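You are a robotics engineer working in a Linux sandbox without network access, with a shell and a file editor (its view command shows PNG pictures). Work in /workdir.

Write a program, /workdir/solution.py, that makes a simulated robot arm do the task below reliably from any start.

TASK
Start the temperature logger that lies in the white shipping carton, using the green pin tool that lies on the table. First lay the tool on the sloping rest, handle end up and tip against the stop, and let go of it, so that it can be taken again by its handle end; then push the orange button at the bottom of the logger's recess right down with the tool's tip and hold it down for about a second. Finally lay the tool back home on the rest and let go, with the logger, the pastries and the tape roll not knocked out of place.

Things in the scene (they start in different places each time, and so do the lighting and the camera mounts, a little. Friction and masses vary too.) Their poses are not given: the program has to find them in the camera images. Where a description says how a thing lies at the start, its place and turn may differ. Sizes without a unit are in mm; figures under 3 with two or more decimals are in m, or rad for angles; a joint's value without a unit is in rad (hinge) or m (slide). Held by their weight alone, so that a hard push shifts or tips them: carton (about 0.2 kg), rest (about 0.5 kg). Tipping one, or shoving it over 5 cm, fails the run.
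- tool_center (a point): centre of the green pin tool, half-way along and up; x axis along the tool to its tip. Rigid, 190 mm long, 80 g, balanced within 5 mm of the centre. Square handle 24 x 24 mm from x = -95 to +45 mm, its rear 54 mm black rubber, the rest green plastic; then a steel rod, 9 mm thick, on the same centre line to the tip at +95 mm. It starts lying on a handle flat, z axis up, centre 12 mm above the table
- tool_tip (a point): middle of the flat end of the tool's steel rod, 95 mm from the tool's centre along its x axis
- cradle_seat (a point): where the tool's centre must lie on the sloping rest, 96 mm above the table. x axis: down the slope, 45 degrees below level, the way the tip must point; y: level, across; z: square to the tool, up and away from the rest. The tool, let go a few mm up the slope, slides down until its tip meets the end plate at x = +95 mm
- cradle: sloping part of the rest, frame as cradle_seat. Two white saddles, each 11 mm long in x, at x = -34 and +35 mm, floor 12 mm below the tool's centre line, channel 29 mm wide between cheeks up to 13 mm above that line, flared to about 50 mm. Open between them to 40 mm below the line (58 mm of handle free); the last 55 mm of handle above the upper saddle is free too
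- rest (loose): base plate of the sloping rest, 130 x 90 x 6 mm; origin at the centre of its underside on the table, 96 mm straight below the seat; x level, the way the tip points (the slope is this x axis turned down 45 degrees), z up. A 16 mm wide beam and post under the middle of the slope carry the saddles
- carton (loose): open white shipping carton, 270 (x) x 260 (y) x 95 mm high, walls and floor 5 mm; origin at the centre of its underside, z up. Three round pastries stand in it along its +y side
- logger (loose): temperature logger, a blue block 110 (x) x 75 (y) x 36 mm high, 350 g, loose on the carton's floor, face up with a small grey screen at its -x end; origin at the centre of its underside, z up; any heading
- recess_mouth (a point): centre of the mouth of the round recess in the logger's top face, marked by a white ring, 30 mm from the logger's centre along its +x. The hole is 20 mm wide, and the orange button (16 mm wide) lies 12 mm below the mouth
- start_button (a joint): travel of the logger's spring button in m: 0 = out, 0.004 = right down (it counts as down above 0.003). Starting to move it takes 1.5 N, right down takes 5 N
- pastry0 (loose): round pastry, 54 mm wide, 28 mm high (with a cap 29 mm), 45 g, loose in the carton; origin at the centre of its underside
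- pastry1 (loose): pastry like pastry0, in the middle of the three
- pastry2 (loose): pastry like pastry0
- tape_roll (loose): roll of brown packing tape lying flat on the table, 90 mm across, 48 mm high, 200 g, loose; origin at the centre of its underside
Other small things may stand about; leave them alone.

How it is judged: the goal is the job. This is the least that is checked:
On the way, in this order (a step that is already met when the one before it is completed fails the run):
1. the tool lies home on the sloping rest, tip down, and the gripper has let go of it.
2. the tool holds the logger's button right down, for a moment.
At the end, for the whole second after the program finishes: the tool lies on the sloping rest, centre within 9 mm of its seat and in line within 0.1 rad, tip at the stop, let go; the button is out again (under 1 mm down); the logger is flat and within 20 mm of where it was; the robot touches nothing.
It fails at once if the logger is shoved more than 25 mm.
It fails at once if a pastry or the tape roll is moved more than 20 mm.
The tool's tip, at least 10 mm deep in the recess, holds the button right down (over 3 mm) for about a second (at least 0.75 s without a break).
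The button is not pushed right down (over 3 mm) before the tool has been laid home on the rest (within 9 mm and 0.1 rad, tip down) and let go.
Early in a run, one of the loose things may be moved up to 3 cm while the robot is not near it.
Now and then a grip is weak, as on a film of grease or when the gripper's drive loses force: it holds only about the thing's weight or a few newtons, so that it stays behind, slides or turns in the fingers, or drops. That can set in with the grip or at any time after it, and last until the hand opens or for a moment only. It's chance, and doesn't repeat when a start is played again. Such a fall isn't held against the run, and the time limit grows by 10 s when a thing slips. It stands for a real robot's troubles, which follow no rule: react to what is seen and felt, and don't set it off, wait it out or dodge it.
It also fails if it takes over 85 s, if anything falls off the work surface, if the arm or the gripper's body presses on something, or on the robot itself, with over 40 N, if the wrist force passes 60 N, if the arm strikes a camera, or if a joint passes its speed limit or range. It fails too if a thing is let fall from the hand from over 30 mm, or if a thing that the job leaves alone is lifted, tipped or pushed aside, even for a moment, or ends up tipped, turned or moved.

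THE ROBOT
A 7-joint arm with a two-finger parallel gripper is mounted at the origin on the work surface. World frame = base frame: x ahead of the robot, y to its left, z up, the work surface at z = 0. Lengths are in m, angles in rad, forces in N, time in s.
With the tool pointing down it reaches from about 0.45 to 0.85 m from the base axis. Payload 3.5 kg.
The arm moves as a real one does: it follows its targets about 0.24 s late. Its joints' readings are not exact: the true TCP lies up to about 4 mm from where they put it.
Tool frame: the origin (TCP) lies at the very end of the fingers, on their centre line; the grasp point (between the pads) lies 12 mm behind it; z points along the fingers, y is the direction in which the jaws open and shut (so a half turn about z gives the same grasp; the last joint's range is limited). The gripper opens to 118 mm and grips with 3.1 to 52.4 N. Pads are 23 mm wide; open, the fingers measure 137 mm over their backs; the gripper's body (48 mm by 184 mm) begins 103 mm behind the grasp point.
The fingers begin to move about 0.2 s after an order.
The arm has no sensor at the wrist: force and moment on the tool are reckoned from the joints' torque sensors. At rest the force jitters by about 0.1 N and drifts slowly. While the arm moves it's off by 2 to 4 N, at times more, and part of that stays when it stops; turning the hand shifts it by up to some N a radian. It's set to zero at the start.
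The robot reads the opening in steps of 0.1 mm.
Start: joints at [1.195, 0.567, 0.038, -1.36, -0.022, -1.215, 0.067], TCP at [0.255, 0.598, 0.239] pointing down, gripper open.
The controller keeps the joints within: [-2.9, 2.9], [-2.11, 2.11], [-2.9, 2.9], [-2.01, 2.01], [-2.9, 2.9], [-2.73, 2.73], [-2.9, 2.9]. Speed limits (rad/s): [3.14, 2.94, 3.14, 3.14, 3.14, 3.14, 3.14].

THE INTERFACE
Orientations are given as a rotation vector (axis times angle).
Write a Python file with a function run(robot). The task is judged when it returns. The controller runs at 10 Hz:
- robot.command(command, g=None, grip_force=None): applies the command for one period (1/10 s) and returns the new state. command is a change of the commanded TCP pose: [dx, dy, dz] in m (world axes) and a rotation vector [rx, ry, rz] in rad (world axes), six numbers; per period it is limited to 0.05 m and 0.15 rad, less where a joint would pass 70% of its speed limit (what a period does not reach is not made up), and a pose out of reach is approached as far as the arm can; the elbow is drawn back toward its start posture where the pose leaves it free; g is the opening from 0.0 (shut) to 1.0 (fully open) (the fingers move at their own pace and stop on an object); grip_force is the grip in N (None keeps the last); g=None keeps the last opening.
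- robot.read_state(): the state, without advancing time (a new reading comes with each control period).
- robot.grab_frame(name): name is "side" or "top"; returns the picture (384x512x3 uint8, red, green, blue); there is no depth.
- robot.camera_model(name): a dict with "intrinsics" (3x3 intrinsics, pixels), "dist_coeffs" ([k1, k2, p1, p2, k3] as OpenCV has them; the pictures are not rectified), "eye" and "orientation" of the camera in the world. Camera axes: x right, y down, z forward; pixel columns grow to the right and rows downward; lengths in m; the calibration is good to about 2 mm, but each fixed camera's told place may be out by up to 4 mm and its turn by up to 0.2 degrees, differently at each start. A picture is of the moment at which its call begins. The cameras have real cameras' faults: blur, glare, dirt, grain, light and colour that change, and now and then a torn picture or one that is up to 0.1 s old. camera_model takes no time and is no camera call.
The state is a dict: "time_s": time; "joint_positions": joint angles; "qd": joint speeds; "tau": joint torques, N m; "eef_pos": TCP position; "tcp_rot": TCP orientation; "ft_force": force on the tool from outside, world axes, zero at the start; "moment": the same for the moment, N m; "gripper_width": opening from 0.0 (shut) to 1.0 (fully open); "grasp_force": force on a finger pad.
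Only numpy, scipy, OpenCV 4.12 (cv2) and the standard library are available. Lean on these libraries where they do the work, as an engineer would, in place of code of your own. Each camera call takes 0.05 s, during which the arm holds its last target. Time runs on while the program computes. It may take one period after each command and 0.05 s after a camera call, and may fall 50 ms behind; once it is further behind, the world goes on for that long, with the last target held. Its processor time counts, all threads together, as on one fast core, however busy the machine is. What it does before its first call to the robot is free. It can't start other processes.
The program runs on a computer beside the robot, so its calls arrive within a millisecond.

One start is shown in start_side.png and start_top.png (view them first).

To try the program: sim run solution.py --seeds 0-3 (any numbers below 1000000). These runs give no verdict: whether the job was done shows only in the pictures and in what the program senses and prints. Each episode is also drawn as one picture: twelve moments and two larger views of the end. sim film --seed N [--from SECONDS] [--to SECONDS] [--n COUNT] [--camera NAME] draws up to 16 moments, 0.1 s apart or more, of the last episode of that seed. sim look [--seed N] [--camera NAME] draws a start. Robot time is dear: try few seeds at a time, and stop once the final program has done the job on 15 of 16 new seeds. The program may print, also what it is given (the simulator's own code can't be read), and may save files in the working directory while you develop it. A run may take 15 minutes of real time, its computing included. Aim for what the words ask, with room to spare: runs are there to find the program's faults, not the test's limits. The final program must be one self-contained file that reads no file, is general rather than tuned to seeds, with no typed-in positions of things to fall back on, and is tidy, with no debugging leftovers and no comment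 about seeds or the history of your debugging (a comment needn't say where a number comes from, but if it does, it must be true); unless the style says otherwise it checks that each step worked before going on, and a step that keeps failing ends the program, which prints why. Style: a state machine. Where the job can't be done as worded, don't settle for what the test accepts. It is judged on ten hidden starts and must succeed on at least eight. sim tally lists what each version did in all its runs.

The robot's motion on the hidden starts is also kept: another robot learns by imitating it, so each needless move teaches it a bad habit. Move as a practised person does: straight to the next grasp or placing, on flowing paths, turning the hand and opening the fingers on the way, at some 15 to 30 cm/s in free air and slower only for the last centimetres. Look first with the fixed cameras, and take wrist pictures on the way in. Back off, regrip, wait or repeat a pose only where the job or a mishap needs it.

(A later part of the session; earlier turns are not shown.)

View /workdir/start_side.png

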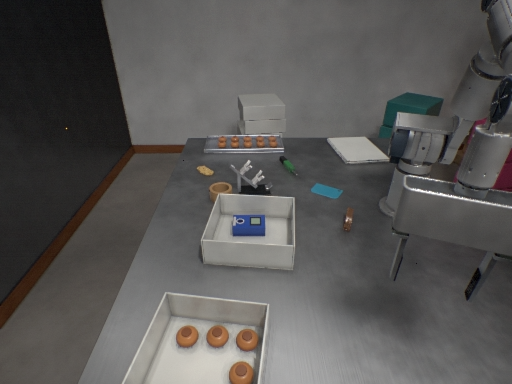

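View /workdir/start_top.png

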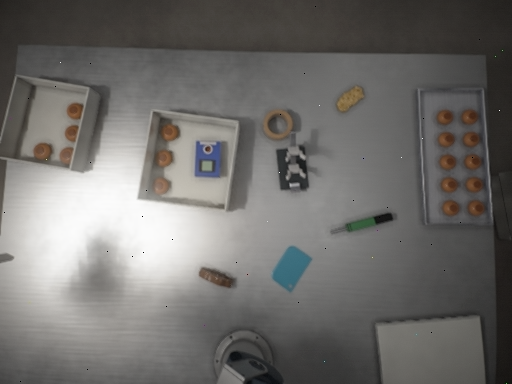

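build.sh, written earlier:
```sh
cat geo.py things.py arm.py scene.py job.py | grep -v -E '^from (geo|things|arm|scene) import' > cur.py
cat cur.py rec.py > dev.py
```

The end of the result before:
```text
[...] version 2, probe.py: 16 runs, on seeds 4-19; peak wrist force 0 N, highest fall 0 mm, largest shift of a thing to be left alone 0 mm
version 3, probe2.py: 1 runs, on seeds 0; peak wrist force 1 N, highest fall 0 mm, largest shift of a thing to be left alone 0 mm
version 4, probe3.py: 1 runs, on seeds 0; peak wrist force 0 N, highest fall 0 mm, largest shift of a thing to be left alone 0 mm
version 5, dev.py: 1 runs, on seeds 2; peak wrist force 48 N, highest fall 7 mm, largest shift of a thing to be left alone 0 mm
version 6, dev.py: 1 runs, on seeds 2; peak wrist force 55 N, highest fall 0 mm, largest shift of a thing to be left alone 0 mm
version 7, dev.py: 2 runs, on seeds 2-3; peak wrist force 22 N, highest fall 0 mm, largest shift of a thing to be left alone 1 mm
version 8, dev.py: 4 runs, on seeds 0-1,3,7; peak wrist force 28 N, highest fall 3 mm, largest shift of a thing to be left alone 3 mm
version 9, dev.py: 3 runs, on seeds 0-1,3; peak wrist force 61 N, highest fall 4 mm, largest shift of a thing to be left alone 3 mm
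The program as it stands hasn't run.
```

View /workdir/start_side.png

View /workdir/start_top.png

```bash
cd /workdir && export OPENBLAS_NUM_THREADS=1 && cat ov.py z.py ed.py; sh build.sh; python replay.py 15106 a.png; python replay.py 44492 b.png; python - <<'E'
import pickle
L=pickle.load(open('logs/15106.pkl','rb'))
for e in L:
    if e[0]=='model': print(e[1],e[2])
E
```

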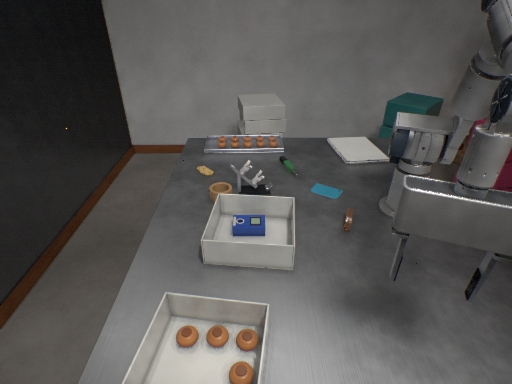

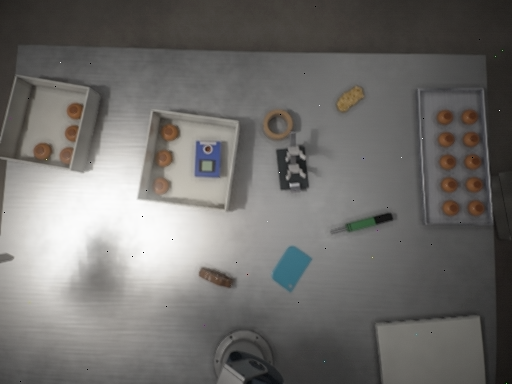

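```text
from cur import *
import pickle,sys
def frames(i,ts):
    L=pickle.load(open('logs/%s.pkl'%i,'rb'))
    M={e[1]:Camera(e[2]) for e in L if e[0]=='model'}
    fr=[];st=None
    for e in L:
        if e[0] in('cmd','state'):st=e[-1]
        if e[0]=='frame' and e[1]=='top' and ts and st['time_s']>=ts[0]:fr.append((e[2],st,M['top']));ts.pop(0)
    return fr
ims=[]
for im,st,cam in frames(15106,[10,12,13.8,17.2])+frames(65431,[8.7,12.2,22.4])+frames(88097,[8.7,11.8,22])+frames(44492,[8.7,22.2]):
    H=pose(st['eef_pos'],st['tcp_rot']);z=3;o=np.clip(cam.project(H[:3,3]).astype(int)-80,0,(350,220))
    c=cv2.resize(im[o[1]:o[1]+160,o[0]:o[0]+160],None,fx=z,fy=z,interpolation=cv2.INTER_CUBIC)
    S=arm_solids(st['joint_positions'])+[apply(H,BODY[0].corners)]
    for s,col in zip(S,[(255,255,255),(255,0,255),(255,255,0),(255,128,0),(255,0,0),(0,255,255),(0,0,255)]): cv2.polylines(c,[cv2.convexHull(np.int32((cam.project(s)-o+.5)*z))],True,col,1)
    cv2.putText(c,'%.1f'%st['time_s'],(5,20),0,.7,(0,255,255),2);ims.append(c)
cv2.imwrite('a.png',np.vstack([np.hstack(ims[i:i+4]) for i in (0,4,8)])[...,::-1])
import pickle,cv2,numpy as np,sys
L=pickle.load(open('logs/%s.pkl'%sys.argv[1],'rb'));ims=[];u,v=int(sys.argv[2]),int(sys.argv[3]);ts=list(map(float,sys.argv[5:]))
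for e in L:
    if e[0] in('cmd','state'):t=e[-1]['time_s']
    if e[0]=='frame' and e[1]==sys.argv[4] and ts and t>=ts[0]:
        ts.pop(0);c=cv2.resize(e[2][v-35:v+35,u-30:u+30],None,fx=8,fy=8,interpolation=cv2.INTER_CUBIC);c=(255*(c/255)**.65).astype('uint8');cv2.putText(c,'%.1f'%t,(5,20),0,.7,(0,255,255),2)
        for k in range(0,560,80):c[k]=c[k]//2+60;c[:,min(k,479)]=c[:,min(k,479)]//2+60
        ims.append(c)
while len(ims)%4:ims.append(ims[0]*0)
cv2.imwrite('a.png',np.vstack([np.hstack(ims[i:i+4]) for i in range(0,len(ims),4)])[...,::-1])
def sub(f,a,b):
    s=open(f).read(); assert a in s,(f,a); open(f,'w').write(s.replace(a,b))
def cut(f,a,b,new):
    s=open(f).read(); i=s.index(a); j=s.index(b,i) if b else len(s); open(f,'w').write(s[:i]+new+s[j:])
  0.0 s  survey
  shifts [array([-0.95, -1.01]), array([-1.24, -0.43]), array([-0.78, -0.33])]
  0.2 s  pick
  pick [-62.   0.   1.] 45.0 0.73 1.34
  track T ['top'] 0.89 0.89 458.0 [0. 0.]
     -> [ 0.3 -0. ] -0.0 0.89 False
  track T ['side'] 0.41 0.92 126.0 [-12. -30.]
     -> [ -9.8 -21.7] -0.01 0.88 True
  held [-2.3  0.3 -0.1  2.8 -0.1 -0.8  0.1  9.8 -1.6] [-2.3  0.4 -0.3  2.8 -0.1 -0.1  0.1  1.3 -1.6] [0.6 2.1 3.1] [(0.7, 0.71), (0.89, 0.86)] surp 2.4 dice 0.92 0.92
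  6.3 s  carry_to_rest
  held [ 0.1 -0.9 -0.5 -3.2  0.   3.3 -0.1  8.3  0.2] [-0.1 -0.7 -0.2 -1.2  0.   2.2 -0.5  2.5 -0.9] [0.7 1.3 1.5] [(0.85, 0.64)] surp 11.5 dice 0.89 0.91
 10.2 s  lay
  seated [ -4.6  -0.6  -4.2   0.7 -51.6  -0.5] [(0.87, 0.29)] 0.54
 12.1 s  regrip
  press 90.0 20.0 0.36
  held [-0.4  1.5 -0.2 -9.1 -0.  -8.4  0.1 86.7 -0.2] [  0.3   1.5  -1.6 -10.5  -0.2  -2.3   0.5   4.6  -1.5] [0.9 1.1 1.6] [(0.75, 0.18), (0.84, 0.63)] surp 44.9 dice 0.59 0.72
  the tool has shifted in the fingers
 14.0 s  carry_to_logger
 17.5 s  aim
  held [ -0.4   0.5   0.1   2.4  -0.   -1.9   1.2 -77.3   0.8] [ -0.4   0.5   0.5   2.8  -0.   -1.9   1.2 -73.9   0.4] [0.6 0.8 1. ] [(0.82, 0.65), (0.72, 0.5)] surp 5.0 dice 0.73 0.68
  track R ['side', 'top'] 0.5 0.83 [12.8 10.9] -0.084 True
 17.6 s  press
  contact [ -0.1  -0.1 -17.7] [-2.  -2.2  8.2]
  hold [11, 11, 11, 11, 10, 10, 10, 11, 13] [  0.4  -0.1 -18. ]
  DEV  held [ -0.4   0.7  -0.3  -0.2  -0.    0.4   1.1 -13.7   1.4] [-0.6  0.6 -0.3 -0.2 -0.   0.2  1.1 -7.3  1.3] [0.5 0.7 0.9] [(0.71, 0.66), (0.68, 0.32)] surp 1.8 dice 0.63 0.63
 21.0 s  carry_to_rest
  held [-0.   1.  -0.1 -3.4 -0.   1.   0.2  7.3 -0.2] [ 0.1  1.   0.6 -2.2 -0.1  0.5 -0.3  3.1 -0.7] [0.6 0.7 1. ] [(0.85, 0.61), (0.93, 0.61)] surp 7.9 dice 0.86 0.83
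 24.1 s  lay
 25.9 s  withdraw
  seated [ 4.8 -1.6 -0.6  0.8 65.7 -1.6] [(-0.44, 0.39), (0.32, 0.77)] 0.41
  seated [ 4.8 -1.5 -0.6  1.  66.6 -0.7] [(-0.44, 0.38), (0.31, 0.76)] 0.41
  seated [ 5.4 -1.3 -0.8  0.9 64.3 -0.3] [(-0.36, 0.39), (0.31, 0.76)] 0.4
 27.1 s  search
  seated [ 4.8 -1.8 -0.7  1.3 62.5  2.6] [(-0.41, 0.39), (0.29, 0.84)] 0.41
 27.6 s  stand_aside
  track R ['side', 'top'] 0.25 0.51 [14.5  5.3] -0.101 False
  seated [ 5.1 -1.8 -0.7  0.6 62.4  6.9] [(-0.34, 0.38), (0.27, 0.84)] 0.42
  located [412. -70.  50.] [-0.  1.] [(0.51, 0.67), (-0.02, 0.51)] 0.79
 29.8 s  pick
  pick [-76.   0.  -1.] -30.0 6.23 20.59
 35.3 s  back_off
 36.2 s  assess
 36.6 s  search
  seated [ -0.9   0.   -1.3   0.4 -10.8  -0.1] [(-0.43, 0.42)] 0.18
 36.8 s  stand_aside
  track R ['side', 'top'] 0.24 0.51 [14.5  5.3] -0.101 False
  seated [ 4.4 -2.  -0.5  0.7 66.4  5.2] [(-0.37, 0.38), (0.28, 0.84)] 0.41
  located [413. -70.  50.] [-0.  1.] [(0.49, 0.67), (0.01, 0.5)] 0.77
 41.4 s  pick
  pick [-76.   0.  -1.] -30.0 6.2 20.58
 46.8 s  back_off
 47.7 s  assess
 48.1 s  search
  seated [ -1.2  -0.3  -1.4   0.2 -12.9  -0.2] [(-0.37, 0.43)] 0.22
 48.3 s  stand_aside
  track R ['side', 'top'] 0.24 0.51 [14.5  5.3] -0.101 False
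  seated [ 4.7 -1.9 -0.5  1.5 64.6  6. ] [(-0.34, 0.38), (0.28, 0.84)] 0.42
  located [412. -70.  49.] [-0.  2.] [(0.41, 0.68), (-0.01, 0.51)] 0.8
 52.8 s  pick
  pick [-76.   0.  -1.] -30.0 6.3 20.58
 58.2 s  back_off
 59.1 s  assess
 59.5 s  search
  seated [ -0.5   0.2  -1.6   0.2 -13.1   1.8] [(-0.42, 0.42)] 0.18
 59.7 s  stand_aside
  track R ['side', 'top'] 0.24 0.51 [14.5  5.3] -0.101 False
  seated [ 4.7 -1.9 -0.6  1.8 64.1  5.9] [(-0.31, 0.38), (0.28, 0.84)] 0.43
  located [411. -70.  48.] [-0.  3.] [(0.43, 0.68), (-0.02, 0.52)] 0.78
 64.2 s  pick
  pick [-76.   0.  -1.] -30.0 5.83 20.56
 69.7 s  back_off
 70.6 s  assess
 71.0 s  search
  seated [ -0.3   0.2  -1.    0.8 -13.9   2.3] [(-0.33, 0.42)] 0.16
 71.2 s  stand_aside
  track R ['side', 'top'] 0.24 0.51 [14.5  5.3] -0.101 False
  seated [ 5.1 -2.  -0.9  0.8 61.8  4.9] [(-0.31, 0.38), (0.28, 0.84)] 0.41
  located [412. -70.  50.] [-1.  1.] [(0.52, 0.67), (-0.01, 0.51)] 0.78
 75.7 s  pick
  pick [-76.   0.  -1.] -30.0 6.19 20.59
 81.1 s  back_off
 82.0 s  assess
 82.4 s  search
  seated [  0.    0.2  -1.4   0.3 -15.4   2.6] [(-0.39, 0.42)] 0.21
 82.6 s  stand_aside
  0.0 s  survey
  shifts [array([ 0.37, -0.04]), array([ 0.21, -0.23]), array([ 0.33, -0.18])]
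  0.2 s  pick
  pick [15.  0. -0.] 35.0 0.05 1.23
  track T ['top'] 0.96 0.96 510.0 [0. 0.]
     -> [-0.1 -0. ] 0.0 0.96 False
  track T ['side'] 0.36 0.86 39.0 [-15.   7.]
     -> [-19.9   1.4] -0.02 0.84 True
  held [-0.1  0.1  0.   0.9  0.   0.8  0.  13.   0. ] [ 0.2 -0.   0.2  0.9  0.   0.1 -0.   2.7 -0.1] [1.8 1.7 3.1] [(0.72, 0.28)] surp 0.6 dice 0.81 0.82
  6.3 s  carry_to_rest
  held [ -0.5  -0.2  -0.2  -3.6  -0.    3.2  -0.9 -13.5   1.7] [-0.8 -0.1  0.9 -2.8  0.   1.2 -1.  -0.1  1.5] [0.6 0.6 1.4] [(0.73, 0.75), (0.44, 0.48)] surp 8.2 dice 0.84 0.79
  8.9 s  lay
  seated [-1.6 -0.4  1.  -1.3  6.8 12.8] [(0.35, 0.42), (0.39, 0.48)] 0.7
 10.9 s  regrip
  press 70.0 -60.0 0.31
  held [ -0.1  -0.2   0.  -29.7   0.    1.5  -0.1 -49.6  -0. ] [ -0.3  -1.2   1.5 -20.5   0.1   0.   -0.2  -5.7   0.7] [0.9 0.9 1.5] [(0.68, 0.23)] surp 68.1 dice 0.84 0.89
  the tool has shifted in the fingers
 12.8 s  carry_to_logger
  glance [0.36 0.58 0.56] [141. 145. 151.]
  bumped into something: [-4.1  2.5 39.9] N
 16.0 s  assess
  held [ 0.3 -0.2  0.1 29.  -0.1 -2.5  0.6 38.6 -0.5] [ 0.8 -0.3 -2.  21.8 -0.1 -0.6  0.1 26.  -0.9] [0.4 0.9 1.1] [(0.77, 0.66), (0.7, 0.34)] surp 149.2 dice 0.58 0.82
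  the tool has shifted in the fingers
 16.2 s  aim
  held [ 0.2  0.  -0.   0.5 -0.1 -0.7  0.2 11.3 -0. ] [ 0.3  0.  -0.1  0.2 -0.1 -0.4  0.2  6.1 -0.1] [0.4 0.9 1.1] [(0.76, 0.67), (0.67, 0.35)] surp 1.0 dice 0.8 0.8
  track R ['top'] 0.82 0.82 [ 0.2 -0.5] 0.001 False
 16.4 s  press
  contact [ -0.1  -1.2 -14.8] [-1.2 -0.5  8.4]
  hold [13, 14, 15, 17, 18, 20, 21, 22, 23] [  2.   -2.3 -15.5]
  DEV  held [ -0.8  -0.3  -0.2  -1.4  -0.    2.    0.5 -21.6   0.8] [-1.1 -0.4 -0.1 -0.6 -0.   0.9  0.3 -6.8  1.3] [0.4 0.9 1. ] [(0.74, 0.67), (0.53, 0.24)] surp 7.1 dice 0.83 0.86
 19.4 s  carry_to_rest
  held [-0.3 -0.3  0.1 -1.8  0.1  4.8 -1.4 -7.6  0.1] [-1.1 -0.6  2.7  0.5 -0.1  1.3 -1.5 -4.8 -1.3] [0.7 0.8 0.8] [(0.74, 0.65)] surp 16.1 dice 0.86 0.9
  the tool has shifted in the fingers
 22.5 s  lay
 24.2 s  withdraw
  seated [ -4.9  -0.3  -0.8   0.  -17.9   1.4] [(-0.06, 0.61)] 0.46
  seated [ -3.8  -0.2  -1.    0.2 -11.2   2. ] [(-0.06, 0.6)] 0.46
  seated [-4.2 -0.  -0.6 -0.  -7.6  2.5] [(-0.06, 0.6)] 0.46
 25.3 s  search
  seated [ -3.3  -0.5  -0.7  -0.4 -15.6   2. ] [(-0.06, 0.6)] 0.48
 25.7 s  stand_aside
  track R ['side', 'top'] 0.23 0.62 [15.5 -4.1] 0.086 False
  seated [-0.2  0.3 -0.4 -0.5 46.1 -2.2] [(-0.02, 0.58), (-0.03, 0.87)] 0.45
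  located [534. -97.  69.] [-178.   40.] [(0.77, 0.52), (0.87, 0.37)] 0.93
 27.9 s  pick
  pick [-64.   0.  -1.] 30.0 6.88 0.32
  bumped into something: [-14.7   6.6  53. ] N
side {'intrinsics': array([[314.256,   0.   , 257.388],
       [  0.   , 313.776, 194.5  ],
       [  0.   ,   0.   ,   1.   ]]), 'dist_coeffs': array([-0.05363,  0.0599 ,  0.00045,  0.00134, -0.0205 ]), 'eye': array([0.5777104 , 0.99943379, 0.65578538]), 'orientation': array([ 0.03371174,  2.70754191, -1.57156945])}
top {'intrinsics': array([[393.92,   0.  , 254.78],
       [  0.  , 393.92, 160.3 ],
       [  0.  ,   0.  ,   1.  ]]), 'dist_coeffs': array([ 0.16, -0.22,  0.  ,  0.  ,  0.  ]), 'eye': array([ 0.42151066, -0.00374852,  1.23824963]), 'orientation': array([-2.13049246,  2.17404578, -0.14221086])}
```

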